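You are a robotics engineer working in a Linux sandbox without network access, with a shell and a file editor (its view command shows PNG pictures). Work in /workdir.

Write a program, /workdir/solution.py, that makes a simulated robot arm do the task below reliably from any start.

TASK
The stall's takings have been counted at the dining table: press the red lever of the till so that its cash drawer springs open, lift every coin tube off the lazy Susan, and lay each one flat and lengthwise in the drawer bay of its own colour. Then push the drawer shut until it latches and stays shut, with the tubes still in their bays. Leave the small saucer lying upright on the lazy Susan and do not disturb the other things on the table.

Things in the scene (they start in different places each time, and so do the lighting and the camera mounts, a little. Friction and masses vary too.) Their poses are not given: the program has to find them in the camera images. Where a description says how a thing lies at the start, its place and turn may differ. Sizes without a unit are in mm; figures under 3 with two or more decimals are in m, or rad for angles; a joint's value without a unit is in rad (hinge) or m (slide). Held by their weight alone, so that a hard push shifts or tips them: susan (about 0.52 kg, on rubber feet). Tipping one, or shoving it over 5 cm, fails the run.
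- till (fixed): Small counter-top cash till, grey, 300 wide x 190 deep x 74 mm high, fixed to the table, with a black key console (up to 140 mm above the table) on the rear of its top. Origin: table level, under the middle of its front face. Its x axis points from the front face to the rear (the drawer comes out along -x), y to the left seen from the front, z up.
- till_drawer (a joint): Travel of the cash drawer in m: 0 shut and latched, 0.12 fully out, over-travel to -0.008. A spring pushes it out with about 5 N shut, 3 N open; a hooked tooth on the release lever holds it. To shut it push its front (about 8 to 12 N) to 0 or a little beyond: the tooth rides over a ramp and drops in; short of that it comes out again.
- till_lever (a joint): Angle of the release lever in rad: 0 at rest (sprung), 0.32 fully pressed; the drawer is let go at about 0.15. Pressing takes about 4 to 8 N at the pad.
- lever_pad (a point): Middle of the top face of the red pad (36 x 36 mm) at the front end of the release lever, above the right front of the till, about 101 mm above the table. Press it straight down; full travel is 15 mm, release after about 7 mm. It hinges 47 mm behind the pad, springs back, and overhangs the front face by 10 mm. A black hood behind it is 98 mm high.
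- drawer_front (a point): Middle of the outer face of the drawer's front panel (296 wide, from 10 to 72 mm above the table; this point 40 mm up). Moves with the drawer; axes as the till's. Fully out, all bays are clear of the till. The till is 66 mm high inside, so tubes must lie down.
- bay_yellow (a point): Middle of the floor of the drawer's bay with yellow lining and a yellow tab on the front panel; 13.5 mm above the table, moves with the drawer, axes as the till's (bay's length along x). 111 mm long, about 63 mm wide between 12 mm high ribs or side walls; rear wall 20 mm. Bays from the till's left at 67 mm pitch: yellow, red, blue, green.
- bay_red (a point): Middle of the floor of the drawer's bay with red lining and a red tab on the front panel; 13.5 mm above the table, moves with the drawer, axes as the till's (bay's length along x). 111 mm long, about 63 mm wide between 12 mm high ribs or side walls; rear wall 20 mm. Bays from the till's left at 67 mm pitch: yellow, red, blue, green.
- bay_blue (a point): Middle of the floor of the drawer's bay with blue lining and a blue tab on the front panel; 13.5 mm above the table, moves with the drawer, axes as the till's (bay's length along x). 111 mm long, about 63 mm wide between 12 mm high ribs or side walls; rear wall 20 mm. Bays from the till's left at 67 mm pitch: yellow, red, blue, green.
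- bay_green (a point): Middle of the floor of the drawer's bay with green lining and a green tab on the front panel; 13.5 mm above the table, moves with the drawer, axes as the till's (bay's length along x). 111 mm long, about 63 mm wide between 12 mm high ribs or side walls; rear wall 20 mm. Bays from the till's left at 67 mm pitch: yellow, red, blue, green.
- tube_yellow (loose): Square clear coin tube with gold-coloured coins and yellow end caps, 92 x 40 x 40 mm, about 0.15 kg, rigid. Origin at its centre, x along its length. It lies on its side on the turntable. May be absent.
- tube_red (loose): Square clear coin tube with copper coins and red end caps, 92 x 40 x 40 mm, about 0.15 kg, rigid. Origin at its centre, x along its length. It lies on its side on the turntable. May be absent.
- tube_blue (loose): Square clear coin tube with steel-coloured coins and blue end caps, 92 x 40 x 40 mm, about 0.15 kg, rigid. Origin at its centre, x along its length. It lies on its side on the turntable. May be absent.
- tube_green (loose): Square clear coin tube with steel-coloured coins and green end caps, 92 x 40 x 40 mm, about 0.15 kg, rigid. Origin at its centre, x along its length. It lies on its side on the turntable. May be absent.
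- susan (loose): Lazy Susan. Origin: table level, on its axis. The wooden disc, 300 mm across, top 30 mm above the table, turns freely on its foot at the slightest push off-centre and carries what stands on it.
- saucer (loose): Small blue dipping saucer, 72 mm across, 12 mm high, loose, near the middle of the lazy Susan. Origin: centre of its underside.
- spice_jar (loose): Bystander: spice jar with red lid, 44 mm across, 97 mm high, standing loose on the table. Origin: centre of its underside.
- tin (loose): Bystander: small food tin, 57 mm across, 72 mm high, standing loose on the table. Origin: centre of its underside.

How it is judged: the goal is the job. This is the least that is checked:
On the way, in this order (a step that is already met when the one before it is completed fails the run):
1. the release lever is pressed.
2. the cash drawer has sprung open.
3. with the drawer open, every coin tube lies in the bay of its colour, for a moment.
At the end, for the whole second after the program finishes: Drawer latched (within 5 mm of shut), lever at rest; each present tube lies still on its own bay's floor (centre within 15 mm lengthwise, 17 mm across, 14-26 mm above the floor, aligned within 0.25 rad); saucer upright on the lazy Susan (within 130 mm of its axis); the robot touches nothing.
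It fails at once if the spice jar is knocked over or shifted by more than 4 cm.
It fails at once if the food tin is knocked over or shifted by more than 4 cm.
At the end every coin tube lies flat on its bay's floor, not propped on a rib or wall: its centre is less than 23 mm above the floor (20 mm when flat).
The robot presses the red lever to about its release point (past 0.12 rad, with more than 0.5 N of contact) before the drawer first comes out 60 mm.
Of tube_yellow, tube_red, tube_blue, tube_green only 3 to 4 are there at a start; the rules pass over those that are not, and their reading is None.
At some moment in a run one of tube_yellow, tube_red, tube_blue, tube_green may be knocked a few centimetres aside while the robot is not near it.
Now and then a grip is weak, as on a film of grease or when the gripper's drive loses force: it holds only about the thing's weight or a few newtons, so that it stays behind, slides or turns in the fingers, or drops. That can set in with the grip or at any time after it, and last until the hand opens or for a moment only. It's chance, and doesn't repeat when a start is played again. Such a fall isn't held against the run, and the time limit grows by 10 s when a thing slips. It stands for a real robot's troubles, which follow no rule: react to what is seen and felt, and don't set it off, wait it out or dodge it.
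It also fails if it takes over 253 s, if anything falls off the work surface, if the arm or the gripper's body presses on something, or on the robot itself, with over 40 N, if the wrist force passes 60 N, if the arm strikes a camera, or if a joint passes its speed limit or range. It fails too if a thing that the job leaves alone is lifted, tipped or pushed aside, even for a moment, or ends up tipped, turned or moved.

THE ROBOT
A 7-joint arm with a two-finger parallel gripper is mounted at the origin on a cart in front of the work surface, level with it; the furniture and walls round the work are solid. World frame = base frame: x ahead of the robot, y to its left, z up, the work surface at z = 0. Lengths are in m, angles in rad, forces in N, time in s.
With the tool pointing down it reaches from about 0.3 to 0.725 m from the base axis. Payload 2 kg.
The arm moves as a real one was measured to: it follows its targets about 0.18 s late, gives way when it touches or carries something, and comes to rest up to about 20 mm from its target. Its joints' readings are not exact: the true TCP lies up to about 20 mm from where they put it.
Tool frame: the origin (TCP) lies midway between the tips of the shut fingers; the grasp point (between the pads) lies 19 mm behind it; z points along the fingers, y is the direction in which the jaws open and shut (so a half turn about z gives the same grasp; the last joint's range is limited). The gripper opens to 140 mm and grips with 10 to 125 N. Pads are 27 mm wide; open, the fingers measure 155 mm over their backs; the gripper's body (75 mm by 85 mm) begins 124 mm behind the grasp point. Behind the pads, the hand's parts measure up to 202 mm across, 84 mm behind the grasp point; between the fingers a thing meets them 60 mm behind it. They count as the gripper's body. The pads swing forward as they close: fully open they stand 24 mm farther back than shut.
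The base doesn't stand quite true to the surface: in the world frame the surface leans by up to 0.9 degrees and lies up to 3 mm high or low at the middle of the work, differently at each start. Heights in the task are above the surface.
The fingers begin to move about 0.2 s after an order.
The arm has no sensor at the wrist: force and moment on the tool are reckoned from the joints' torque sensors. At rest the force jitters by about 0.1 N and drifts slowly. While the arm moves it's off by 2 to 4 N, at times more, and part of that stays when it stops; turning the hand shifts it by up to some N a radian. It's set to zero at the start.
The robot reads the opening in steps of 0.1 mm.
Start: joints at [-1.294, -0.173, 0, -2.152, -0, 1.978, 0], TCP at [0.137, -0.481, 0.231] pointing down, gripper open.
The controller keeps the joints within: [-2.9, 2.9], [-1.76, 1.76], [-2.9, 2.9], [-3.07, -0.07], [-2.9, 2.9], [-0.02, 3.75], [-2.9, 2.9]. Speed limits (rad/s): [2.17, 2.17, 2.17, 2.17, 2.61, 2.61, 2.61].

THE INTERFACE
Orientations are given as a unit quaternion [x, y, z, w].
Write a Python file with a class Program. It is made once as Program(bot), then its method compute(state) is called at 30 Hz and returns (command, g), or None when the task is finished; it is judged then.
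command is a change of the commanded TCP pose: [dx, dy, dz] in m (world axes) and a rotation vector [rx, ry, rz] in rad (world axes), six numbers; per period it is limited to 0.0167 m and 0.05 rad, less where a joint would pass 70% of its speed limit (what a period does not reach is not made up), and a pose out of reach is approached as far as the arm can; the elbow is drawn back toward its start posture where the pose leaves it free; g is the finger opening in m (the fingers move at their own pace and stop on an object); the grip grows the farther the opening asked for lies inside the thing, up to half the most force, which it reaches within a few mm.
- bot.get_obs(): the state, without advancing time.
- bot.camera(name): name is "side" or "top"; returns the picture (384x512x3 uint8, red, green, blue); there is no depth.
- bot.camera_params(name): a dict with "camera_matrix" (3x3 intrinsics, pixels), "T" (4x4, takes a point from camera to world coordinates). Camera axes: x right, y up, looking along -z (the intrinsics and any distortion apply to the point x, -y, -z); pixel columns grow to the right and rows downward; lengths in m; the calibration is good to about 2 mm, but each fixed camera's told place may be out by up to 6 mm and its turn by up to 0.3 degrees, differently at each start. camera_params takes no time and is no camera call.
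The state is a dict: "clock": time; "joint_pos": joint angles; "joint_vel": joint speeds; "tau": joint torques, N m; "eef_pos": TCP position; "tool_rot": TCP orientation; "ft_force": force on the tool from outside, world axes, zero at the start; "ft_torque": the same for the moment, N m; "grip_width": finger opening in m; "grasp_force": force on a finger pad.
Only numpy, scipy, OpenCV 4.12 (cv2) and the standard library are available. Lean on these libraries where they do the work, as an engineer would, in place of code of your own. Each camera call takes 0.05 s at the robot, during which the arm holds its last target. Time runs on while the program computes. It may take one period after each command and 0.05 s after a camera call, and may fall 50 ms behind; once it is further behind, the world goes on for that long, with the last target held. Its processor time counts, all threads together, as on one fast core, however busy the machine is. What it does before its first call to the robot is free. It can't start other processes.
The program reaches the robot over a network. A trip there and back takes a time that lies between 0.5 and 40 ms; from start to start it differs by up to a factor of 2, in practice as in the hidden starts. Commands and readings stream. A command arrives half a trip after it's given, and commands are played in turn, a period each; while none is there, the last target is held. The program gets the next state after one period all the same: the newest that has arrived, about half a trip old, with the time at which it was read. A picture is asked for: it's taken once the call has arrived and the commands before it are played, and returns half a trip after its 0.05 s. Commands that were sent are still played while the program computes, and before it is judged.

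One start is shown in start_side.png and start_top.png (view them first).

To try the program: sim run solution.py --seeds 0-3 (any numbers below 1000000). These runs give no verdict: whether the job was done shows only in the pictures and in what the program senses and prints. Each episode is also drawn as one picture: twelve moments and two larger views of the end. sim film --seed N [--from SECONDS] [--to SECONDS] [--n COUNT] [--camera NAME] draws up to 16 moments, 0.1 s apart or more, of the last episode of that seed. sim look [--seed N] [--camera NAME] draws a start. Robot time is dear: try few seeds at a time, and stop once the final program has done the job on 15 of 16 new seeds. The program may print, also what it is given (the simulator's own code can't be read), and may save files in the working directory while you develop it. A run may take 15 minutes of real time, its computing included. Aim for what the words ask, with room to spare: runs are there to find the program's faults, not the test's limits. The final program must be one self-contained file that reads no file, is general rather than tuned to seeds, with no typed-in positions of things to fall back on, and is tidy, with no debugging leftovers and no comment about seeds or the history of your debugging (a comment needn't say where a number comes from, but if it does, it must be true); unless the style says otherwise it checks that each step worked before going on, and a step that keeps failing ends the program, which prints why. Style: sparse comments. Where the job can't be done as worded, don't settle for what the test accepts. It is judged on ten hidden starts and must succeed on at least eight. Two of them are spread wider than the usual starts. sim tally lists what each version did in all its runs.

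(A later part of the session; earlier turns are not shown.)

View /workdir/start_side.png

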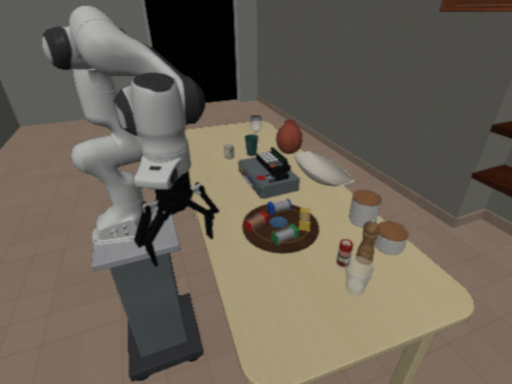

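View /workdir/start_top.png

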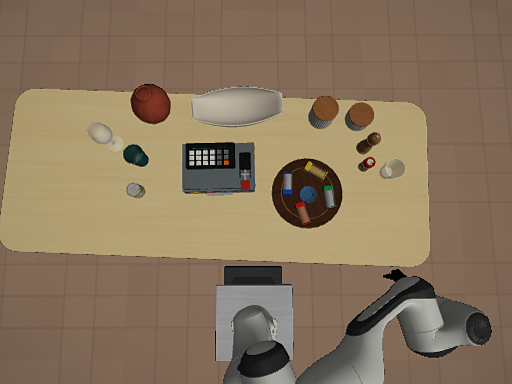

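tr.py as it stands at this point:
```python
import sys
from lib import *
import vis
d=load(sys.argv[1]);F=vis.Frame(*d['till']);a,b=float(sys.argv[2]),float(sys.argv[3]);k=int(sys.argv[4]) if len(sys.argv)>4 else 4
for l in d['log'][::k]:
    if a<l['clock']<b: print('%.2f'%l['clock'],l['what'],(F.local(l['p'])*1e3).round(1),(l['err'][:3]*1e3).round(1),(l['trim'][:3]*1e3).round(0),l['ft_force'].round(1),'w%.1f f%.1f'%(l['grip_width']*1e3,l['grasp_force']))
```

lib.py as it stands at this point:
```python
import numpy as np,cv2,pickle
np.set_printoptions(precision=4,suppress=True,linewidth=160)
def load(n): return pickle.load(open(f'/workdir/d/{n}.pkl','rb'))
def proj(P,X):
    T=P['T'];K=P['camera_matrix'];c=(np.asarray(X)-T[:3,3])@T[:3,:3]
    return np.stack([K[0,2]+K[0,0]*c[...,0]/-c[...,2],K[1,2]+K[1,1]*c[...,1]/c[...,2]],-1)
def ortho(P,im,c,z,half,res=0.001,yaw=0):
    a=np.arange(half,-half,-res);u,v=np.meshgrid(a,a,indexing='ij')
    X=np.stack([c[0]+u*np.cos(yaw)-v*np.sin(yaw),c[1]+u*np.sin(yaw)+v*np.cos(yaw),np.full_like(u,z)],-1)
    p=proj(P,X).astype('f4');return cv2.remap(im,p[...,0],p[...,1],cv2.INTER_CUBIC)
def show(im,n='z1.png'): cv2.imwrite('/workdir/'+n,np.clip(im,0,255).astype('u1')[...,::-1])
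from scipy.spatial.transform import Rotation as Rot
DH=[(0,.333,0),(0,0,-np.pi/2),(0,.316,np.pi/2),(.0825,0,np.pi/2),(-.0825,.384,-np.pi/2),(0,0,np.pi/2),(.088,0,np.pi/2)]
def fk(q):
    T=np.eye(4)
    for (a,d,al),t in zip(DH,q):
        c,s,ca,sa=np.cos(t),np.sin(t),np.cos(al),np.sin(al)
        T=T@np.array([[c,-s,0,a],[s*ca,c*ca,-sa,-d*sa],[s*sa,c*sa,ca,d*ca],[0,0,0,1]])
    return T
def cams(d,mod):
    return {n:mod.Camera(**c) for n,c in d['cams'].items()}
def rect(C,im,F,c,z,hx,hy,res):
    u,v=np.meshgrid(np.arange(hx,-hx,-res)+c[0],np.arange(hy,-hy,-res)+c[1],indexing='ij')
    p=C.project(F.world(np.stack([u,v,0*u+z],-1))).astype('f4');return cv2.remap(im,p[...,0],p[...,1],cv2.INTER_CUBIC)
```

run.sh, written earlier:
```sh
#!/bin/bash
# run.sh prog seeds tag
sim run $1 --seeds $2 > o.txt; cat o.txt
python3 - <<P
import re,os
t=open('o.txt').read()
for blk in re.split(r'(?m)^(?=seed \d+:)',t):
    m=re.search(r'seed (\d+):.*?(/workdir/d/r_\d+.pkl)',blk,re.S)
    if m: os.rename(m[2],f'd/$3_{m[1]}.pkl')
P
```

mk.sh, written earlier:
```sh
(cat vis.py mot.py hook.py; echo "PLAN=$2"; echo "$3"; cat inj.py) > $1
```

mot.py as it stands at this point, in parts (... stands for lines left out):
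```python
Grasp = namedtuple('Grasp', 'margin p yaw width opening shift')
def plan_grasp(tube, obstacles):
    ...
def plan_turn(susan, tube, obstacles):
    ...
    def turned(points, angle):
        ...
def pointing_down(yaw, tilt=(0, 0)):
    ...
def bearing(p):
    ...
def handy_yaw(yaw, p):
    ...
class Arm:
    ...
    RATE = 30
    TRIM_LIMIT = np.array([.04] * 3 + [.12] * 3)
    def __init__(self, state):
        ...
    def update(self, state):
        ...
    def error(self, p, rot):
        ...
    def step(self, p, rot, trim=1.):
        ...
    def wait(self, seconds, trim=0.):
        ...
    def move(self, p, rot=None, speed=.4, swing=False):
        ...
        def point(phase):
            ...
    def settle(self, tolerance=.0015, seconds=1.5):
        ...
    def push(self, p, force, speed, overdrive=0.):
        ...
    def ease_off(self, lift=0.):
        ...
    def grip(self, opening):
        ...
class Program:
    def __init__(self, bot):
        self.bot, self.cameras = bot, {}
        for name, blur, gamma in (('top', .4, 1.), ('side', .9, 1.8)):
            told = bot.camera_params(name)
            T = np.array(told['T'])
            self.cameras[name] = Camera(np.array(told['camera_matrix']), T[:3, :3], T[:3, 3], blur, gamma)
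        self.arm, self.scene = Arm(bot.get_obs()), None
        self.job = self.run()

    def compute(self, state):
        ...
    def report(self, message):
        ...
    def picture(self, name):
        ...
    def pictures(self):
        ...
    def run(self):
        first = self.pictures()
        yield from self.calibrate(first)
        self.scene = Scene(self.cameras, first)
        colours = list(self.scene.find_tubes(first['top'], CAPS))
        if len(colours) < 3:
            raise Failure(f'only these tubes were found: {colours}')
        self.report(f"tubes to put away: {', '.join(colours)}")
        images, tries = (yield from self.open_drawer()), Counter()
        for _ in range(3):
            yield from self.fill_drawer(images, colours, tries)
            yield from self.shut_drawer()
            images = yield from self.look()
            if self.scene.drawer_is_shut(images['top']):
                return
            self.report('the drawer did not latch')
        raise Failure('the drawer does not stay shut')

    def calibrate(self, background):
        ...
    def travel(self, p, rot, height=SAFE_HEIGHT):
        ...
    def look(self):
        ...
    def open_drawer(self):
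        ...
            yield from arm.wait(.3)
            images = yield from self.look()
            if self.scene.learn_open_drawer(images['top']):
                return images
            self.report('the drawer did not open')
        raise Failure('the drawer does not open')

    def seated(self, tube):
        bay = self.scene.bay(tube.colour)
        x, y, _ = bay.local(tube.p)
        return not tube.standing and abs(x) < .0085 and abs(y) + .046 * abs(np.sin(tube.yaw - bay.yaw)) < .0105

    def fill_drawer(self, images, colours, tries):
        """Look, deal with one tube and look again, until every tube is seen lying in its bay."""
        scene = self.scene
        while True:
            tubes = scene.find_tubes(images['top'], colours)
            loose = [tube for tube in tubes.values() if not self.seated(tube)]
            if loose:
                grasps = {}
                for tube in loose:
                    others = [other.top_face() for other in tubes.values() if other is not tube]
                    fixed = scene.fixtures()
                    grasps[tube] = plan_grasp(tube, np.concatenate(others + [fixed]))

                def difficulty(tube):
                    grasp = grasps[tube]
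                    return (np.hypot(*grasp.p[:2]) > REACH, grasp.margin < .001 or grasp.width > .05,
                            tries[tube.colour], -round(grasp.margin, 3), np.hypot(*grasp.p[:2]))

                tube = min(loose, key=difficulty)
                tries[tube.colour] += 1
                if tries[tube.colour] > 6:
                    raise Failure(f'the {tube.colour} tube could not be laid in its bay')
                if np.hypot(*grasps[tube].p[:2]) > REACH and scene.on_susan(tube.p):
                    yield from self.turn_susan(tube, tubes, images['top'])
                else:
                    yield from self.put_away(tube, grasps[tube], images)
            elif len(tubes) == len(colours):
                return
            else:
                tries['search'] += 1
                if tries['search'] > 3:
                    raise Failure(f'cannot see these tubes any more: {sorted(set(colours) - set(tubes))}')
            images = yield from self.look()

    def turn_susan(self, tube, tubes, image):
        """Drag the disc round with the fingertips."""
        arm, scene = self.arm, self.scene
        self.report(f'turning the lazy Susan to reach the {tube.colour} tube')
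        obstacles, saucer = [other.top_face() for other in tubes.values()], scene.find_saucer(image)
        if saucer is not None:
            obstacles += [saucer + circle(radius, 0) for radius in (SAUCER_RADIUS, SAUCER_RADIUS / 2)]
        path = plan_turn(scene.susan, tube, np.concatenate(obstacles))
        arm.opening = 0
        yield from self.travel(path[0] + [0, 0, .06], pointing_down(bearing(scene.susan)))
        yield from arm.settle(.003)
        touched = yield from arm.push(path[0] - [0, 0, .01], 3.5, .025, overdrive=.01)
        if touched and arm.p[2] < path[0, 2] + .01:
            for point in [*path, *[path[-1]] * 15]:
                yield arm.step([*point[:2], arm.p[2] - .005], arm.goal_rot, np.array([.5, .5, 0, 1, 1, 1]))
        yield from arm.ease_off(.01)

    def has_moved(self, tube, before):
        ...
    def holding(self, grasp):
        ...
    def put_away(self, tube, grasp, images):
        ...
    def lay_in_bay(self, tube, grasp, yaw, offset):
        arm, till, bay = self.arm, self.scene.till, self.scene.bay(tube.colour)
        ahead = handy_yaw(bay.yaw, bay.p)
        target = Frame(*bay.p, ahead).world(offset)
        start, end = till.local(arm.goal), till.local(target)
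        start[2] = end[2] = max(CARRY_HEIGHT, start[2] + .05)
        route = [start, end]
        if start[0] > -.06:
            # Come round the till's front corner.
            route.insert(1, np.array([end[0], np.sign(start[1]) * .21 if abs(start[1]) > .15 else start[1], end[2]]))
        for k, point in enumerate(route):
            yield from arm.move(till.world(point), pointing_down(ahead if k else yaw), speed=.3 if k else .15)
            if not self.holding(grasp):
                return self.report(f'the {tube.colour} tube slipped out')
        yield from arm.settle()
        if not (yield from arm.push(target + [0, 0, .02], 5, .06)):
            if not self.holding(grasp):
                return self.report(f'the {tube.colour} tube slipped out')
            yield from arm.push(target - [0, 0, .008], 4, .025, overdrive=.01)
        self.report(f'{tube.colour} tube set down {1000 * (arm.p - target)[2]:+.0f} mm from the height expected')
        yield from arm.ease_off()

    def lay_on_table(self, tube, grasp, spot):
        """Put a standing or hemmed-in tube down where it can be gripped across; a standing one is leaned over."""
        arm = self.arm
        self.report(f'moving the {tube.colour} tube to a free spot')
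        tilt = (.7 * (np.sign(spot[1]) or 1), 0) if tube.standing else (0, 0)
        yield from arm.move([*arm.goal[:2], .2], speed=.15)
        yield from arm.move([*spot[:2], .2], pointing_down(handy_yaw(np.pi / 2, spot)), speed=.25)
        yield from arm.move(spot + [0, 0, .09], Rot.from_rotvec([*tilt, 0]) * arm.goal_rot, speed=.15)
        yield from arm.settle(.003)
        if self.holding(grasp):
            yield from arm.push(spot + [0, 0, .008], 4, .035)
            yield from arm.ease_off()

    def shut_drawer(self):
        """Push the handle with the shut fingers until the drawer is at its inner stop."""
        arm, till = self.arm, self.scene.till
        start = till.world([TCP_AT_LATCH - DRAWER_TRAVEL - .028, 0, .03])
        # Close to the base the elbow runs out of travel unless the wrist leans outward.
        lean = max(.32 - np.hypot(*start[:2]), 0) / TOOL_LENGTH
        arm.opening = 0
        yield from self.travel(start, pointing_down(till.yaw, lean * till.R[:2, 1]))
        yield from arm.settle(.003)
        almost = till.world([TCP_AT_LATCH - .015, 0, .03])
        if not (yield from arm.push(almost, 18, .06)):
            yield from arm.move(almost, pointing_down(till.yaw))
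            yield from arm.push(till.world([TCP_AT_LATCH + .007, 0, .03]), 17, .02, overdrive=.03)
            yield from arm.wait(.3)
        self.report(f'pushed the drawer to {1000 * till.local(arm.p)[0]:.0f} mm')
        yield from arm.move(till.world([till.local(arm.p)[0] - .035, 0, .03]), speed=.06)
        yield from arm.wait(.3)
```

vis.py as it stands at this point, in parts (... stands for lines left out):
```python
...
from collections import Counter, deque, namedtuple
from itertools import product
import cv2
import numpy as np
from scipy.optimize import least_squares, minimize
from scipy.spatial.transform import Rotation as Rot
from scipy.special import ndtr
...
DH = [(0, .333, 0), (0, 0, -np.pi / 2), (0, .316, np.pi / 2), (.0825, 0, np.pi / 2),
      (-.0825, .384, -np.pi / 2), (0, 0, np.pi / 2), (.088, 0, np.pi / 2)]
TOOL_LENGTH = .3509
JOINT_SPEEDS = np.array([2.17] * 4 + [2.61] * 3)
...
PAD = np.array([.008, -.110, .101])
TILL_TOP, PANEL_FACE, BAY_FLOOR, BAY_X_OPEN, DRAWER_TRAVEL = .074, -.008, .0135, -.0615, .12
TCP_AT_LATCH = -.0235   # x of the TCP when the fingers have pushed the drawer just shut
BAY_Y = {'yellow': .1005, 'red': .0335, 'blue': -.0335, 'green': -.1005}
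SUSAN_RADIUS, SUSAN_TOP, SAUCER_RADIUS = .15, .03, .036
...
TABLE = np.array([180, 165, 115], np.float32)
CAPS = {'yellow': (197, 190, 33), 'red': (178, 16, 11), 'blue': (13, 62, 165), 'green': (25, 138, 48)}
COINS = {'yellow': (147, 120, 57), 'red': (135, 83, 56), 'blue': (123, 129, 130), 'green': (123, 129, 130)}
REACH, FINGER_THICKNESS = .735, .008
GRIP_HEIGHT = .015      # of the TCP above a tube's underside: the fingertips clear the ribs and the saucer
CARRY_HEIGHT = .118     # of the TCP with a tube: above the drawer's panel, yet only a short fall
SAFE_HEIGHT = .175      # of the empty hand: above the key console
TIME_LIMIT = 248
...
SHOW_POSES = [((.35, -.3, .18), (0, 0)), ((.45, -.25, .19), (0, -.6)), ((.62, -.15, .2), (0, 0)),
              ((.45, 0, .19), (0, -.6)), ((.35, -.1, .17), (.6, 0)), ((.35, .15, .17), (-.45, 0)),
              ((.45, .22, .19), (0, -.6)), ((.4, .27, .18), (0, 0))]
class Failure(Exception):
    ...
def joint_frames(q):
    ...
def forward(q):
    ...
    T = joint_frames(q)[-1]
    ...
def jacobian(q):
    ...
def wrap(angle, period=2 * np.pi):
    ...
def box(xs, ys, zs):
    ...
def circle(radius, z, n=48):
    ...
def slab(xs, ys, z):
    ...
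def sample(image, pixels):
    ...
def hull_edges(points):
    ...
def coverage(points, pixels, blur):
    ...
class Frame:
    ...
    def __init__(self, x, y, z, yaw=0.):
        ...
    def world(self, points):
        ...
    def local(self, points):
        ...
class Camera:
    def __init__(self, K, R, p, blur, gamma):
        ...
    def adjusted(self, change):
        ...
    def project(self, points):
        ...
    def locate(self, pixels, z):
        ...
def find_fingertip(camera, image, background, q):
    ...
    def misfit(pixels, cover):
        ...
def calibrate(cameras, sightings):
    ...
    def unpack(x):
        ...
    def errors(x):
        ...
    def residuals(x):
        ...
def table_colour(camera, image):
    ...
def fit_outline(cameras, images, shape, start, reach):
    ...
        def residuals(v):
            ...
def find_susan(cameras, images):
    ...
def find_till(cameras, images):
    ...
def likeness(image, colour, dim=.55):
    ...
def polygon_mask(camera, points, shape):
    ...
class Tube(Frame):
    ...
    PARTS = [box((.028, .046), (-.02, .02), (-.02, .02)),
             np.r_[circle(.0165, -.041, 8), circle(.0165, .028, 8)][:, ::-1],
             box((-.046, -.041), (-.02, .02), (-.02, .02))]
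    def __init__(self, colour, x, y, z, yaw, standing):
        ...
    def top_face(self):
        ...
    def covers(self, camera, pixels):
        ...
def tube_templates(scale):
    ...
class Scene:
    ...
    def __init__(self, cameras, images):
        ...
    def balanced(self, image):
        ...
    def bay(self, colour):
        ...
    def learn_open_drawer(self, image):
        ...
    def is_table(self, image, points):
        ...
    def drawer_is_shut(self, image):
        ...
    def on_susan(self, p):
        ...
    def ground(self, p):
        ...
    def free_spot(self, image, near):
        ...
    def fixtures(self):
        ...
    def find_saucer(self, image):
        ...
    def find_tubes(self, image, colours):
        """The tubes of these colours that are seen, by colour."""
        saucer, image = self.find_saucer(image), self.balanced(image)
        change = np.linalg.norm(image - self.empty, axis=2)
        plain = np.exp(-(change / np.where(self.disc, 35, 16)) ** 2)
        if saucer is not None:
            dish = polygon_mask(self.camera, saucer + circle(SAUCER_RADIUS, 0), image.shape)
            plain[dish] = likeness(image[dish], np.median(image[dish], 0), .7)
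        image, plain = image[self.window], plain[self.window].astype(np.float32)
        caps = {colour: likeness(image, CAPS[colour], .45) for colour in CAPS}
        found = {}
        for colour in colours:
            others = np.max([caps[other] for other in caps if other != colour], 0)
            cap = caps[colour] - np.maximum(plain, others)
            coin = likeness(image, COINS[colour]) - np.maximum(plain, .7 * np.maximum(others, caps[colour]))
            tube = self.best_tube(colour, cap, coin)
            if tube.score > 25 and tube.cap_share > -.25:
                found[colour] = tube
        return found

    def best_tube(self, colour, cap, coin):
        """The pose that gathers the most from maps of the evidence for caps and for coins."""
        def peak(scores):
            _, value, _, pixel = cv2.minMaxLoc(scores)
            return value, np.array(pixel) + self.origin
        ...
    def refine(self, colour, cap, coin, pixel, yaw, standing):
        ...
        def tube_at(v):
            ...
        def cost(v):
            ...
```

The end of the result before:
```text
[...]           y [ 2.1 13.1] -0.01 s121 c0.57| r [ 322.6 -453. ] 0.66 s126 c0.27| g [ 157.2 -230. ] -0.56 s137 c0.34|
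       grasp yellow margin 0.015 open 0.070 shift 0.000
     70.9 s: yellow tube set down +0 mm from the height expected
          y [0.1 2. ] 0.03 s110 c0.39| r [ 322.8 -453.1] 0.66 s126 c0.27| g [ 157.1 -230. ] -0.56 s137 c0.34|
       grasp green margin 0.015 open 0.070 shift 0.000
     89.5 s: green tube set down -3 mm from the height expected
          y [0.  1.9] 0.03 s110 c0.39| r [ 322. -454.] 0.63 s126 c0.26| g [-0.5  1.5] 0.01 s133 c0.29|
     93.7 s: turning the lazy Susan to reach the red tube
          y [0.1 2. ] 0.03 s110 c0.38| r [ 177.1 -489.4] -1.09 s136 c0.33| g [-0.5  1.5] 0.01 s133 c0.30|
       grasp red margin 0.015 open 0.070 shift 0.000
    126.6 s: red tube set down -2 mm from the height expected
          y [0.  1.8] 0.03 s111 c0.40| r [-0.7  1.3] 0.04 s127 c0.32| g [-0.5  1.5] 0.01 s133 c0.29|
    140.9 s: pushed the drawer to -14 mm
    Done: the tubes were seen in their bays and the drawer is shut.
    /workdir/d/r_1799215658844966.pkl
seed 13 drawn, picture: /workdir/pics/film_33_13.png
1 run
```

```bash
cd /workdir; python3 - <<'E'
t=open('mot.py').read()
def R(a,b):
    global t
    assert a in t,a
    t=t.replace(a,b)
a=t.index("    def seated");b=t.index("    def turn_susan")
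t=t[:a]+'''    def seated(self, tube):
        """A tube propped on a rib or wall can be as little as 6 mm off centre, hence the tight limit."""
        bay = self.scene.bay(tube.colour)
        x, y, _ = bay.local(tube.p)
        limit = .007 if tube.colour in self.felt_floor else .005
        return not tube.standing and max(abs(x), abs(y) + .046 * abs(np.sin(tube.yaw - bay.yaw))) < limit

    def choose(self, loose, tubes):
        """The tube to take next and its grip. Far bays come first, so that nothing is carried over laid tubes."""
        options = []
        for tube in loose:
            others = np.concatenate([np.empty((0, 3))] + [t.top_face() for t in tubes.values() if t is not tube])
            grasp, bay = plan_grasp(tube, np.r_[others, self.scene.fixtures()]), self.scene.bay(tube.colour)
            bay_taken = (abs(bay.local(others)[:, :2]) < [.05, .027]).all(1).any()
            hemmed_in = grasp.margin < .001 or grasp.width > .05
            trouble = 4 * bay_taken + 2 * hemmed_in + (np.hypot(*grasp.p[:2]) > REACH) + self.tries[tube.colour] // 2
            options.append(((trouble, -np.linalg.norm(bay.p - self.scene.susan)), tube, grasp))
        return min(options, key=lambda option: option[0])[1:]

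    def fill_drawer(self, images, colours):
        """Look, deal with one tube and look again, until every tube is seen lying in its bay."""
        while True:
            tubes = self.scene.find_tubes(images['top'], colours)
            loose = [tube for tube in tubes.values() if not self.seated(tube)]
            if loose:
                tube, grasp = self.choose(loose, tubes)
                self.tries[tube.colour] += 1
                if self.tries[tube.colour] > 6:
                    raise Failure(f'the {tube.colour} tube could not be laid in its bay')
                self.felt_floor.discard(tube.colour)
                if np.hypot(*grasp.p[:2]) > REACH and self.scene.on_susan(tube.p):
                    yield from self.turn_susan(tube, tubes, images['top'])
                else:
                    yield from self.put_away(tube, grasp, images)
            elif len(tubes) == len(colours):
                return tubes, images
            else:
                self.tries['search'] += 1
                if self.tries['search'] > 3:
                    raise Failure(f'cannot see these tubes any more: {sorted(set(colours) - set(tubes))}')
            images = yield from self.look()

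'''+t[b:]
R("""        images, tries = (yield from self.open_drawer()), Counter()
        for _ in range(3):
            yield from self.fill_drawer(images, colours, tries)
            yield from self.shut_drawer()
            images = yield from self.look()
            if self.scene.drawer_is_shut(images['top']):
                return
            self.report('the drawer did not latch')
""","""        images = yield from self.open_drawer()
        for attempt in range(4):
            tubes, images = yield from self.fill_drawer(images, colours)
            yield from self.face_drawer()
            if attempt == 0 and any(self.has_moved(tube, images['side']) for tube in tubes.values()):
                self.report('a tube has moved in the drawer')
            else:
                yield from self.shut_drawer()
            images = yield from self.look()
            if self.scene.drawer_is_shut(images['top']):
                return
            self.report('the drawer is still open')
""")
R("""        self.job = self.run()""","""        self.tries, self.felt_floor = Counter(), set()
        self.job = self.run()""")
R("""        self.report(f'{tube.colour} tube set down {1000 * (arm.p - target)[2]:+.0f} mm from the height expected')
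""","""        early = (arm.p - target)[2]
        if early < .005 and self.holding(grasp):
            self.felt_floor.add(tube.colour)
        self.report(f'{tube.colour} tube set down {1000 * early:+.0f} mm from the height expected')
""")
R('''    def shut_drawer(self):
        """Push the handle with the shut fingers until the drawer is at its inner stop."""
''','''    def face_drawer(self):
''')
R('''        yield from arm.settle(.003)
        almost''','''        yield from arm.settle(.003)

    def shut_drawer(self):
        """Push the drawer's front with the shut fingers to a little beyond its latch."""
        arm, till = self.arm, self.scene.till
        almost''')
R("        self.report(f'pushed the drawer to {1000 * till.local(arm.p)[0]:.0f} mm')\n","        self.report(f'pushed the drawer to {1000 * (till.local(arm.p)[0] - TCP_AT_LATCH):+.0f} mm past its latch')\n")
open('mot.py','w').write(t)
t=open('vis.py').read()
R("""                found[colour] = tube
        return found
""","""                found[colour] = tube
        # Of two tubes that overlap, the one that is seen better rests on the other.
        for tube in found.values():
            beneath = [other for other in found.values() if other.score < tube.score]
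            if any((abs(tube.local(other.top_face())[:, :2]) < tube.half[:2] - .009).all(1).any() for other in beneath):
                tube.p = self.camera.locate(self.camera.project(tube.p), tube.p[2] + .027)
        return found
""")
open('vis.py','w').write(t)
E
bash mk.sh i1.py "[None,('off',.0,-.021),None,None,('drop',-.06,.05,.5,.118)]" ""
./run.sh i1.py 7-8 i1
```

```text
seed 7: ran (127.31 s, 3.72 s of it while the program computed)
  peaks (forces smoothed over 0.04 s; joint_speed as a share of its limit): {'wrist_N': 18.99, 'joint_speed': 0.61}
  printed:
          r [-106.6  410.4] 1.15 s142 c0.38| b [-14.3 371.3] -0.18 s147 c0.44| g [-17.6 636.9] 0.12 s145 c0.35|
     13.3 s: tubes to put away: red, blue, green
          r [-106.6  410.4] 1.15 s142 c0.38| b [-14.1 371.3] -0.18 s147 c0.44| g [-17.6 636.9] 0.12 s144 c0.34|
       grasp green margin 0.015 open 0.070 shift 0.000
     38.1 s: green tube set down +56 mm from the height expected
          r [  -9.  -138.3] 0.16 s62 c0.21| b [-153.4  473. ] -1.43 s154 c0.42| g [ 77.4 576.7] -1.15 s133 c0.25|
       grasp blue margin 0.015 open 0.070 shift 0.000
      INJECT ('off', 0.0, -0.021) blue
     55.4 s: blue tube set down +26 mm from the height expected
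          r [  -6.6 -136.5] 0.01 s130 c0.38| b [  2.2 -15.2] -0.06 s152 c0.49| g [ 77.6 576.3] -1.15 s135 c0.26|
       grasp blue margin 0.003 open 0.051 shift 0.000
     67.4 s: missed the blue tube
          r [  -6.6 -136.3] 0.00 s130 c0.37| b [  3.7 -10.6] -0.03 s147 c0.47| g [ 77.5 576.2] -1.16 s135 c0.26|
       grasp red margin 0.005 open 0.057 shift 0.000
     85.7 s: red tube set down +1 mm from the height expected
          r [-0.   0.2] 0.02 s120 c0.25| b [  3.9 -10.4] -0.03 s147 c0.48| g [ 77.6 576.2] -1.16 s136 c0.27|
       grasp green margin 0.015 open 0.070 shift 0.000
    106.0 s: green tube set down -3 mm from the height expected
          r [-0.  -0.1] 0.02 s121 c0.25| b [ 2.4 -1.4] 0.00 s130 c0.29| g [-1.4  0.2] -0.00 s127 c0.26|
    120.4 s: pushed the drawer to +9 mm past its latch
    Done: the tubes were seen in their bays and the drawer is shut.
    /workdir/d/r_1799215885552955.pkl
seed 8: ran (116.66 s, 3.66 s of it while the program computed)
  peaks (forces smoothed over 0.04 s; joint_speed as a share of its limit): {'wrist_N': 18.11, 'joint_speed': 0.57}
  printed:
          y [ -91.1 -552.2] -0.23 s118 c0.51| b [  62.9 -532.2] 1.06 s129 c0.31| g [ -56.6 -469.3] -0.66 s137 c0.32|
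     14.1 s: tubes to put away: yellow, blue, green
          y [ -72.9 -528.6] -0.55 s117 c0.50| b [  36.6 -551.9] 0.74 s132 c0.35| g [ -60. -413.] -1.08 s142 c0.40|
       grasp yellow margin 0.015 open 0.070 shift -0.016
     37.0 s: yellow tube set down -2 mm from the height expected
          y [-2.4  0.3] 0.02 s106 c0.36| b [  36.6 -552. ] 0.73 s132 c0.36| g [ -60.1 -413. ] -1.08 s142 c0.41|
       grasp blue margin 0.015 open 0.070 shift 0.000
      INJECT ('off', 0.0, -0.021) blue
     55.2 s: blue tube set down +9 mm from the height expected
          y [-2.4  0.4] 0.02 s106 c0.36| b [-0.7 -7.2] 0.06 s131 c0.39| g [ -60.  -413.2] -1.06 s141 c0.38|
       grasp blue margin 0.015 open 0.070 shift 0.000
     66.2 s: missed the blue tube
          y [-2.3  0.3] 0.01 s105 c0.35| b [-0.6 -3.7] 0.06 s133 c0.41| g [ -60.  -413.2] -1.06 s141 c0.38|
       grasp green margin 0.015 open 0.070 shift 0.000
     84.1 s: green tube set down -3 mm from the height expected
          y [-2.3  0.3] 0.01 s106 c0.37| b [-0.5 -3.5] 0.06 s133 c0.41| g [-2.   1.2] 0.00 s130 c0.32|
       grasp blue margin 0.007 open 0.060 shift 0.000
     96.0 s: the blue tube slipped out
          y [-2.1  0.4] 0.01 s106 c0.36| b [-0.3 -0.9] 0.09 s125 c0.24| g [-1.8  1.1] -0.00 s130 c0.31|
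    109.7 s: pushed the drawer to +11 mm past its latch
    Done: the tubes were seen in their bays and the drawer is shut.
    /workdir/d/r_1799215897527360.pkl
seed 7 drawn, picture: /workdir/pics/film_35_7.png
seed 8 drawn, picture: /workdir/pics/film_35_8.png
2 run
```

```bash
cd /workdir; python3 tr.py i1_7 26 39 5; sim film --seed 7 --from 25 --to 40 --n 16 --camera side; python3 - <<'E'
from lib import *
import vis
d=load('i1_7');C=cams(d,vis);u,v=C['side'].project(d['susan']+[0,0,.04]).astype(int)
o=[cv2.resize(x['im'][v-40:v+25,u-45:u+45],None,fx=6,fy=6,interpolation=cv2.INTER_CUBIC) for x in d['shots'] if x['n']=='side' and 20<x['t']<45]
print([(round(x['t'],1),x['n'][0]) for x in d['shots']])
show(np.hstack(o))
E
python3 tr.py i1_7 65.5 68 5; python3 tr.py i1_8 64 67 5;python3 tr.py i1_8 93.5 96.5 5
```

View /workdir/z1.png

View /workdir/pics/part_0_7.png

```text
26.16 travel/move [-449.   486.1  209.3] [41.4 32.1 -9.9] [  3. -17.  12.] [-4.   0.8  1.5] w12.0 f0.0
26.32 travel/move [-433.   489.5  208. ] [ 73.2  43.3 -12.2] [  3. -17.  12.] [-3.5  0.6  0.1] w53.5 f0.0
26.49 travel/move [-399.   504.8  208.2] [ 99.6  39.4 -16.7] [  3. -17.  12.] [-2.1  0.5  0.2] w70.0 f0.0
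26.66 travel/move [-346.7  521.6  206.7] [114.1  26.7 -19.7] [  3. -17.  12.] [-0.7 -0.5  0.2] w70.0 f0.0
26.82 travel/move [-282.4  532.7  201.8] [114.5  11.6 -18.9] [  3. -17.  12.] [-1.7  2.  -1.2] w70.0 f0.0
26.99 travel/move [-214.7  535.5  194.5] [ 99.6   0.7 -14.9] [  3. -17.  12.] [-1.8  2.3  0.4] w70.0 f0.0
27.16 travel/move [-151.6  531.7  186.5] [68.  -0.7 -8.8] [  3. -17.  12.] [-0.7  1.8 -0.1] w70.0 f0.0
27.32 travel/move [-104.9  525.8  179.7] [26.8  8.  -6. ] [  3. -17.  12.] [-0.6  0.8  0.7] w70.0 f0.0
27.49 travel/move [-86.6 524.5 174.8] [  8.7  11.1 -29.8] [  3. -17.  12.] [-0.9  0.3  0. ] w70.0 f0.0
27.66 travel/move [-88.9 523.9 162.6] [ 11.1  11.5 -41.6] [  3. -17.  12.] [-1.3 -0.4  1.2] w70.0 f0.0
27.82 put_away/settle [-89.5 524.  138.3] [ 11.7  11.3 -17.9] [  5. -15.  10.] [-1.2 -0.4  1. ] w70.0 f0.0
27.99 put_away/settle [-88.7 524.9 122.6] [10.8 10.5 -2.2] [  8. -11.   7.] [-0.6 -0.4 -0.4] w70.0 f0.0
28.16 put_away/settle [-84.8 527.9 120.7] [ 6.6  7.9 -0.3] [11. -8.  7.] [-2.1 -0.3  1.4] w70.0 f0.0
28.32 put_away/settle [-80.9 530.9 121.8] [ 2.4  5.4 -1.4] [13. -5.  7.] [-1.1  0.7  0.7] w70.0 f0.0
28.49 put_away/settle [-78.4 532.7 122.2] [-0.3  3.8 -1.9] [13. -4.  6.] [-1.7  0.5  1.1] w70.0 f0.0
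28.66 put_away/settle [-77.4 533.5 121.9] [-1.3  3.1 -1.5] [13. -2.  5.] [-1.8  1.1  0.8] w70.0 f0.0
28.82 put_away/settle [-78.1 534.6 121.4] [-0.8  1.9 -1. ] [12. -1.  5.] [-1.6  1.5 -0. ] w70.0 f0.0
29.06 put_away/push [-79.6 536.4 121. ] [ 0.5 -0.  -2. ] [12. -1.  5.] [-1.1  1.4 -0.1] w70.0 f0.0
29.23 put_away/push [-80.  537.1 120.5] [ 0.9 -0.8 -8.1] [13. -1.  5.] [-1.1  1.4 -0.1] w70.0 f0.0
29.39 put_away/push [-80.  537.7 116.4] [  0.8  -1.4 -10.7] [13. -2.  5.] [-0.9  1.   0.4] w70.0 f0.0
29.56 put_away/push [-80.2 537.9 109. ] [  1.   -1.5 -10. ] [13. -2.  5.] [-1.   1.4  0.5] w70.0 f0.0
29.73 put_away/push [-80.1 537.8 101.5] [ 0.9 -1.4 -9.1] [14. -3.  5.] [-2.5  0.9 -0. ] w70.0 f0.0
29.89 put_away/push [-79.6 537.4  94.8] [ 0.5 -1.  -9. ] [14. -3.  5.] [-2.7  0.2 -0.4] w70.0 f0.0
30.06 put_away/push [-79.2 536.9  88.2] [ 0.1 -0.5 -9.2] [14. -4.  5.] [-1.5  1.3  0.7] w70.0 f0.0
30.23 put_away/push [-79.1 536.6  81.7] [ 0.  -0.1 -9.3] [14. -4.  5.] [-2.8  2.5  1.6] w70.0 f0.0
30.39 put_away/push [-79.2 536.4  75. ] [ 0.1  0.  -9.3] [14. -4.  5.] [-2.1  0.8  0.5] w70.0 f0.0
30.56 put_away/push [-79.2 536.4  68.4] [ 0.2  0.1 -9.3] [14. -4.  5.] [-2.1  1.9  0.9] w70.0 f0.0
30.73 put_away/push [-79.3 536.3  61.7] [ 0.2  0.1 -9.4] [14. -4.  5.] [-2.7  2.4  0.4] w70.0 f0.0
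30.89 put_away/settle [-79.3 536.4  55.1] [ 0.2  0.  -4.7] [14. -4.  4.] [-1.6  1.1 -0. ] w70.0 f0.0
31.06 put_away/settle [-79.4 536.3  49.9] [0.3 0.1 0.4] [14. -4.  4.] [-1.3  0.7 -0.2] w70.0 f0.0
31.23 grip/wait [-79.3 536.3  48.7] [0.3 0.1 1.6] [14. -4.  4.] [-0.9  0.4 -0.1] w70.0 f0.0
31.39 grip/wait [-79.  536.3  48.8] [-0.   0.1  1.6] [14. -4.  4.] [-0.7  0.4 -0.1] w49.7 f0.0
31.56 grip/wait [-78.3 536.7  49.3] [-0.8 -0.2  1.1] [14. -4.  4.] [-1.7  0.2 -0.1] w38.1 f61.0
31.73 lay_in_bay/move [-78.3 536.8  49.2] [-0.8 -0.3  8. ] [14. -4.  4.] [-1.5  0.5 -0.9] w39.7 f8.2
31.89 lay_in_bay/move [-78.3 536.8  49.2] [-0.8 -0.3 29.3] [14. -4.  4.] [-1.9  0.5 -1.3] w39.9 f4.2
32.06 lay_in_bay/move [-75.2 538.9  56.3] [-4.1 -2.  46.3] [14. -4.  4.] [-1.8  1.1 -1.3] w37.4 f68.8
32.23 lay_in_bay/move [-72.3 540.8  76.9] [-7.1 -3.6 40.3] [14. -4.  4.] [-1.1  1.4 -0.9] w37.4 f68.8
32.39 lay_in_bay/move [-71.5 541.2 100.6] [-8.2 -5.8 17.4] [14. -4.  4.] [-1.9  0.5 -0.5] w37.4 f68.8
32.56 lay_in_bay/move [-71.5 540.8 110.4] [ -8.9 -16.2   7.6] [14. -4.  4.] [-2.6  1.8 -0.8] w37.4 f68.8
32.73 lay_in_bay/move [-69.4 535.9 109.9] [-11.9 -30.6   8.1] [14. -4.  4.] [-1.1  1.5 -0.4] w37.4 f68.8
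32.89 lay_in_bay/move [-66.2 520.5 106.9] [-15.6 -42.   11.1] [14. -4.  4.] [-1.9  2.5 -1.7] w37.4 f68.8
33.06 lay_in_bay/move [-64.2 494.2 105.8] [-17.3 -49.2  12.2] [14. -4.  4.] [-1.8  0.9 -1.7] w37.4 f68.9
33.23 lay_in_bay/move [-63.7 460.4 107.1] [-17.3 -54.4  10.9] [14. -4.  4.] [-0.6  3.   0.5] w37.4 f68.9
33.39 lay_in_bay/move [-63.7 421.1 108.9] [-16.6 -58.7   9.1] [14. -4.  4.] [-0.6  1.5 -1.8] w37.4 f68.9
33.56 lay_in_bay/move [-62.6 377.9 109.7] [-16.7 -62.1   8.3] [14. -4.  4.] [-0.5  0.8 -2.6] w37.4 f68.9
33.73 lay_in_bay/move [-61.7 331.2 109.9] [-16.4 -64.2   8.1] [14. -4.  4.] [-1.5  0.3 -1.4] w37.4 f68.9
33.89 lay_in_bay/move [-61.2 282.2 110.2] [-15.6 -65.2   7.8] [14. -4.  4.] [-2.2 -0.4 -0.8] w37.4 f68.9
34.06 lay_in_bay/move [-61.1 232.5 110.8] [-14.4 -65.3   7.2] [14. -4.  4.] [-1.3  1.3 -1.5] w37.4 f68.9
34.23 lay_in_bay/move [-60.9 183.1 111.3] [-13.2 -64.6   6.7] [14. -4.  4.] [-1.7  0.8  0.2] w37.4 f68.9
34.39 lay_in_bay/move [-62.4 135.4 111.5] [-10.3 -63.6   6.5] [14. -4.  4.] [-2.1  0.8 -1.3] w37.4 f68.9
34.56 lay_in_bay/move [-66.6  91.1 112.4] [ -4.8 -63.    5.6] [14. -4.  4.] [-1.4  1.4 -1.8] w37.4 f68.9
34.73 lay_in_bay/move [-66.7  49.8 115. ] [ -3.4 -60.5   3. ] [14. -4.  4.] [-2.9  1.1 -0.7] w37.4 f68.9
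34.89 lay_in_bay/move [-63.5  11.1 115.7] [ -5.1 -54.7   2.3] [14. -4.  4.] [-2.9 -0.3 -1.6] w37.4 f68.9
35.06 lay_in_bay/move [-59.4 -23.8 114.4] [ -7.6 -46.    3.6] [14. -4.  4.] [ 0.2 -0.8 -1.4] w37.4 f68.9
35.23 lay_in_bay/move [-56.6 -53.5 112.7] [ -8.8 -34.9   5.3] [14. -4.  4.] [-1.7  0.3 -2.2] w37.4 f68.9
35.39 lay_in_bay/move [-55.6 -76.4 112. ] [ -8.1 -22.    6. ] [14. -4.  4.] [-1.8 -0.7 -0.2] w37.4 f68.9
35.56 lay_in_bay/settle [-54.4 -90.3 111.6] [-8.1 -9.4  6.4] [13. -5.  5.] [-0.6  0.  -0.5] w37.4 f68.9
35.73 lay_in_bay/settle [-52.9 -93.8 111.2] [-9.2 -5.8  6.8] [10. -7.  8.] [-1.5  0.4 -0.9] w37.4 f68.9
35.89 lay_in_bay/settle [-52.2 -92.5 112.8] [-10.1  -7.1   5.2] [  6. -10.  10.] [-1.4 -0.3 -1.2] w37.4 f68.9
36.06 lay_in_bay/settle [-53.2 -94.2 114.7] [-8.9 -5.4  3.3] [  3. -13.  12.] [-1.9  0.8 -1.8] w37.4 f68.9
36.23 lay_in_bay/settle [-55.4 -98.  115.7] [-6.3 -1.9  2.3] [  0. -14.  13.] [-0.1  0.3 -0.8] w37.4 f68.9
36.39 lay_in_bay/settle [ -57.5 -101.   115.6] [-3.9  0.9  2.4] [ -2. -14.  14.] [-1.5  1.  -1.2] w37.4 f68.9
36.56 lay_in_bay/settle [ -58.9 -102.6  115.2] [-2.4  2.4  2.8] [ -3. -13.  15.] [-1.4  0.6 -0.9] w37.4 f68.9
36.73 lay_in_bay/settle [ -59.2 -102.9  115.3] [-2.   2.6  2.7] [ -4. -12.  16.] [-1.3  0.8 -0.9] w37.4 f68.9
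36.89 lay_in_bay/settle [ -59.1 -102.4  116.6] [-2.2  2.1  1.4] [ -5. -11.  17.] [-2.4  0.3 -1.1] w37.4 f68.9
37.06 lay_in_bay/push [ -58.9 -102.   118.5] [-2.5  1.7 -2.5] [ -6. -10.  17.] [-2.2 -0.2 -1.3] w37.4 f68.9
37.23 lay_in_bay/push [ -58.8 -101.9  119.5] [ -2.5   1.7 -13.5] [ -7. -10.  17.] [-0.9 -0.  -1.6] w37.4 f68.9
37.39 lay_in_bay/push [ -62.3 -100.   115.9] [  0.7  -0.6 -19.9] [ -7. -10.  17.] [-0.8  0.8  0.6] w37.4 f68.9
37.56 lay_in_bay/push [-69.  -96.4 108.8] [  7.   -4.8 -22.8] [ -5. -11.  17.] [-1.3  1.5 -1.7] w37.4 f68.9
37.73 lay_in_bay/push [-70.3 -95.8 100.8] [  8.3  -5.6 -24.8] [ -2. -13.  17.] [-0.5  1.5 -2.4] w37.4 f68.9
37.89 lay_in_bay/push [-68.  -97.2  91. ] [  6.2  -4.  -25. ] [  1. -15.  17.] [-0.6 -0.3 -2.2] w37.4 f68.9
38.06 ease_off/wait [-65.4 -98.5  83.2] [ 3.7 -2.4  0. ] [  2. -16.  17.] [-3.6  3.1 14.2] w37.4 f70.5
38.23 ease_off/wait [-64.2 -99.5  84.8] [ 2.6 -1.3 -1.6] [  2. -16.  17.] [-1.7  1.9 -0.3] w37.4 f68.9
38.39 grip/wait [ -62.8 -100.2   86.2] [ 1.3 -0.4 -3. ] [  2. -16.  17.] [-2.   2.1 -0.8] w37.4 f68.9
38.56 grip/wait [ -62.8 -100.1   86.1] [ 1.3 -0.5 -2.9] [  2. -16.  17.] [-2.1  2.  -0.9] w37.4 f68.9
38.73 grip/wait [ -62.1 -100.5   86.7] [ 0.6 -0.1 -3.5] [  2. -16.  17.] [-1.2  1.7  0.6] w54.0 f0.0
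38.89 travel/move [ -61.5 -100.9   87.2] [ 0.1  0.4 10.4] [  2. -16.  17.] [-1.1  1.9  1.1] w54.0 f0.0
picture: /workdir/pics/part_2_7.png
[(0.0, 't'), (0.0, 's'), (2.1, 's'), (3.4, 's'), (3.4, 't'), (5.1, 's'), (6.8, 's'), (6.8, 't'), (8.6, 's'), (8.6, 't'), (10.5, 's'), (10.5, 't'), (12.0, 's'), (12.0, 't'), (13.3, 's'), (24.7, 't'), (25.4, 't'), (25.4, 's'), (29.0, 's'), (42.0, 't'), (42.7, 't'), (42.7, 's'), (46.4, 's'), (59.4, 't'), (60.0, 't'), (60.0, 's'), (64.8, 's'), (71.2, 't'), (71.9, 't'), (71.9, 's'), (77.3, 's'), (89.6, 't'), (90.2, 't'), (90.2, 's'), (94.9, 's'), (110.3, 't'), (111.0, 't'), (111.0, 's'), (115.5, 's'), (115.5, 's'), (115.5, 's'), (125.1, 't'), (125.8, 't'), (125.8, 's')]
65.63 put_away/push [-59.8 -43.2  77.8] [  0.5  -2.5 -11.3] [  5. -14.   6.] [-1.8 -0.2  0.8] w51.3 f0.0
65.80 put_away/push [-59.2 -43.7  70.9] [ -0.2  -1.9 -11. ] [  5. -15.   6.] [-1.6  0.7 -0.1] w51.3 f0.0
65.97 put_away/push [-58.7 -44.6  64.1] [ -0.5  -1.  -10.9] [  5. -15.   6.] [-2.2  1.1 -0.2] w51.3 f0.0
66.13 put_away/push [-58.7 -45.5  57.3] [ -0.4  -0.1 -10.8] [  4. -15.   6.] [-2.   0.7 -0.3] w51.3 f0.0
66.30 put_away/push [-59.  -46.1  50.7] [ -0.1   0.4 -10.8] [  4. -15.   6.] [-2.2  0.6  0.4] w51.3 f0.0
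66.47 put_away/push [-59.2 -46.3  44. ] [  0.1   0.6 -10.8] [  4. -15.   6.] [-1.5 -0.1  0.3] w51.3 f0.0
66.63 put_away/settle [-59.4 -46.2  37.4] [ 0.3  0.5 -8.9] [  4. -15.   5.] [-2.  -0.  -0.3] w51.3 f0.0
66.80 put_away/settle [-59.5 -46.3  31.3] [ 0.4  0.6 -2.8] [  5. -15.   4.] [-1.3  1.4 -0.4] w51.3 f0.1
66.97 grip/wait [-59.5 -46.4  28.3] [0.4 0.7 0.2] [  5. -14.   4.] [-2.2  0.9  0.5] w51.3 f0.1
67.13 grip/wait [-59.3 -46.3  27.9] [0.3 0.6 0.6] [  5. -14.   4.] [-2.6  0.7  0.2] w51.3 f0.1
67.30 grip/wait [-58. -45.  29.] [-1.2 -0.6 -0.5] [  5. -14.   4.] [-1.9  0.3 -0.3] w45.8 f55.8
67.47 grip/wait [-58.1 -44.8  28.6] [-1.1 -0.7 -0.1] [  5. -14.   4.] [-2.3  0.2  2.6] w45.8 f55.9
67.63 grip/wait [-58.1 -44.9  28.5] [-1.1 -0.7  0. ] [  5. -14.   4.] [-2.3  0.2  0.2] w49.8 f2.5
67.80 travel/move [-58.8 -45.7  28. ] [-0.3  0.1  1.2] [  5. -14.   4.] [-2.3 -0.3  0.2] w54.0 f0.0
67.97 travel/move [-59.  -46.1  27.9] [-0.   0.4 20.7] [  5. -14.   4.] [-2.2 -0.2 -0.3] w54.0 f0.0
64.11 put_away/push [-62.5 -41.4  87. ] [ -0.3   0.7 -12.5] [13. -4.  5.] [4.6 1.9 1.1] w70.0 f0.0
64.28 put_away/push [-63.1 -41.7  79.8] [  0.3   1.  -12. ] [13. -4.  5.] [4.1 0.9 1.6] w70.0 f0.0
64.44 put_away/push [-63.1 -41.5  73. ] [  0.3   0.8 -11.8] [14. -3.  5.] [3.6 0.7 0.6] w70.0 f0.0
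64.61 put_away/push [-62.9 -41.1  66.4] [  0.1   0.4 -11.9] [14. -3.  5.] [4.2 0.7 0.7] w70.0 f0.0
64.78 put_away/push [-62.7 -40.9  59.7] [ -0.1   0.2 -11.9] [14. -3.  5.] [6.  2.1 0.9] w70.0 f0.0
64.94 put_away/push [-62.6 -40.8  53. ] [ -0.2   0.1 -11.8] [14. -3.  5.] [4.3 2.5 2.6] w70.0 f0.0
65.11 put_away/push [-62.6 -40.9  46.3] [ -0.2   0.1 -11.8] [14. -3.  5.] [4.4 2.3 1. ] w70.0 f0.0
65.28 put_away/settle [-62.6 -40.9  39.7] [ -0.1   0.2 -11.2] [14. -3.  5.] [4.1 1.4 1.5] w70.0 f0.0
65.44 put_away/settle [-62.7 -41.   33.2] [-0.   0.2 -4.7] [13. -3.  3.] [ 4.8  2.5 -0.2] w70.0 f0.0
65.61 put_away/settle [-62.9 -41.   29. ] [ 0.1  0.3 -0.5] [14. -3.  3.] [ 4.1  2.  -0. ] w70.0 f0.0
65.78 grip/wait [-62.6 -41.1  27.7] [-0.2  0.4  0.8] [14. -3.  3.] [4.3 1.8 0.3] w70.0 f0.0
65.94 grip/wait [-62.4 -41.4  27.7] [-0.4  0.7  0.8] [14. -3.  3.] [1.3 6.2 4.5] w49.8 f4.7
66.11 grip/wait [-61.7 -40.4  28.5] [-1.  -0.4  0. ] [14. -3.  3.] [2.8 1.4 2.2] w45.1 f55.7
66.28 grip/wait [-61.7 -40.4  28.4] [-1.  -0.4  0.1] [14. -3.  3.] [2.4 1.3 3.8] w45.1 f56.0
66.44 grip/wait [-61.8 -40.7  28.1] [-0.9 -0.1  0.4] [14. -3.  3.] [3.8 0.8 0.3] w53.5 f0.0
66.61 travel/move [-61.5 -41.9  27.8] [-1.3  1.1  3.2] [14. -3.  3.] [4.4 1.8 0.5] w54.0 f0.3
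66.78 travel/move [-61.6 -41.8  27.8] [-1.3  1.  27.7] [14. -3.  3.] [4.5 1.3 0.9] w54.0 f0.1
66.94 travel/move [-58.3 -41.3  33.4] [-4.5  0.1 61.2] [14. -3.  3.] [ 4.5  0.6 -2. ] w54.0 f0.0
93.58 put_away/push [-62.8 -34.3  66.3] [  0.1   0.3 -13.2] [14. -3.  7.] [4.2 2.4 1.4] w59.5 f0.0
93.74 put_away/push [-62.6 -34.1  59.6] [ -0.1   0.1 -13.1] [14. -3.  7.] [4.5 3.1 1.4] w59.5 f0.0
93.91 put_away/push [-62.5 -34.1  52.9] [ -0.2   0.1 -13.1] [14. -3.  7.] [5.4 3.  2.3] w59.5 f0.0
94.08 put_away/push [-62.5 -34.1  46.3] [ -0.2   0.1 -13.1] [14. -3.  7.] [4.9 2.2 0.9] w59.5 f0.0
94.24 put_away/settle [-62.6 -34.2  39.6] [ -0.1   0.2 -11.1] [14. -3.  6.] [4.  1.8 0. ] w59.5 f0.0
94.41 put_away/settle [-62.7 -34.2  33.2] [ 0.   0.2 -4.7] [14. -3.  4.] [3.7 2.  0.3] w59.5 f0.0
94.58 put_away/settle [-62.8 -34.3  29.4] [ 0.   0.3 -0.9] [14. -3.  3.] [4.  2.4 0.6] w59.5 f0.1
94.74 grip/wait [-62.4 -34.6  28.3] [-0.3  0.6  0.2] [14. -3.  3.] [4.  2.4 0.3] w59.5 f0.0
94.91 grip/wait [-62.2 -34.8  28.2] [-0.6  0.8  0.3] [14. -3.  3.] [3.8 2.4 0.2] w47.6 f0.0
95.08 grip/wait [-61.5 -34.7  28.7] [-1.3  0.6 -0.2] [14. -3.  3.] [4.8 2.9 2.4] w37.7 f63.6
95.24 lay_in_bay/move [-61.5 -34.8  28.4] [-1.3  0.7  8.2] [14. -3.  3.] [5.7 3.1 0.2] w39.6 f11.7
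95.41 lay_in_bay/move [-61.4 -34.8  28.5] [-1.4  0.7 28. ] [14. -3.  3.] [ 5.2  3.3 -1.2] w39.7 f6.3
95.58 lay_in_bay/move [-58.  -34.3  34.9] [-4.7 -0.2 46.2] [14. -3.  3.] [ 2.5  2.1 -3.4] w39.7 f5.4
95.74 lay_in_bay/move [-54.4 -34.5  55.4] [-8.3 -0.4 48.1] [14. -3.  3.] [ 3.8  1.3 -1.9] w34.1 f0.0
95.91 lay_in_bay/move [-52.5 -34.6  83.4] [-10.2  -0.4  33.4] [14. -3.  3.] [ 4.6  4.1 -0.8] w28.0 f0.0
96.08 grip/wait [-52.4 -34.7 104.7] [-10.3  -0.4  13.3] [14. -3.  3.] [ 3.3  2.4 -0.8] w28.0 f0.0
96.24 grip/wait [-52.8 -34.7 111.7] [-9.9 -0.3  6.3] [14. -3.  3.] [ 3.9  0.6 -1.4] w32.0 f0.0
96.41 grip/wait [-53.1 -35.  111.6] [-9.7  0.1  6.4] [14. -3.  3.] [ 3.9  0.8 -1.5] w54.0 f0.0
```

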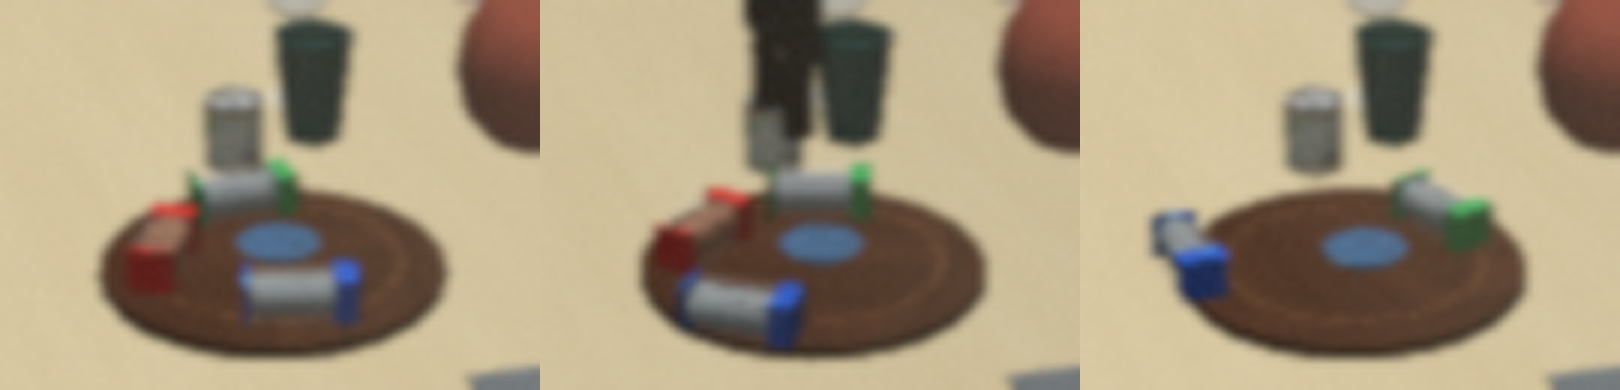

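```text
The path /workdir/pics/part_0_7.png does not exist. Please provide a valid path.
```

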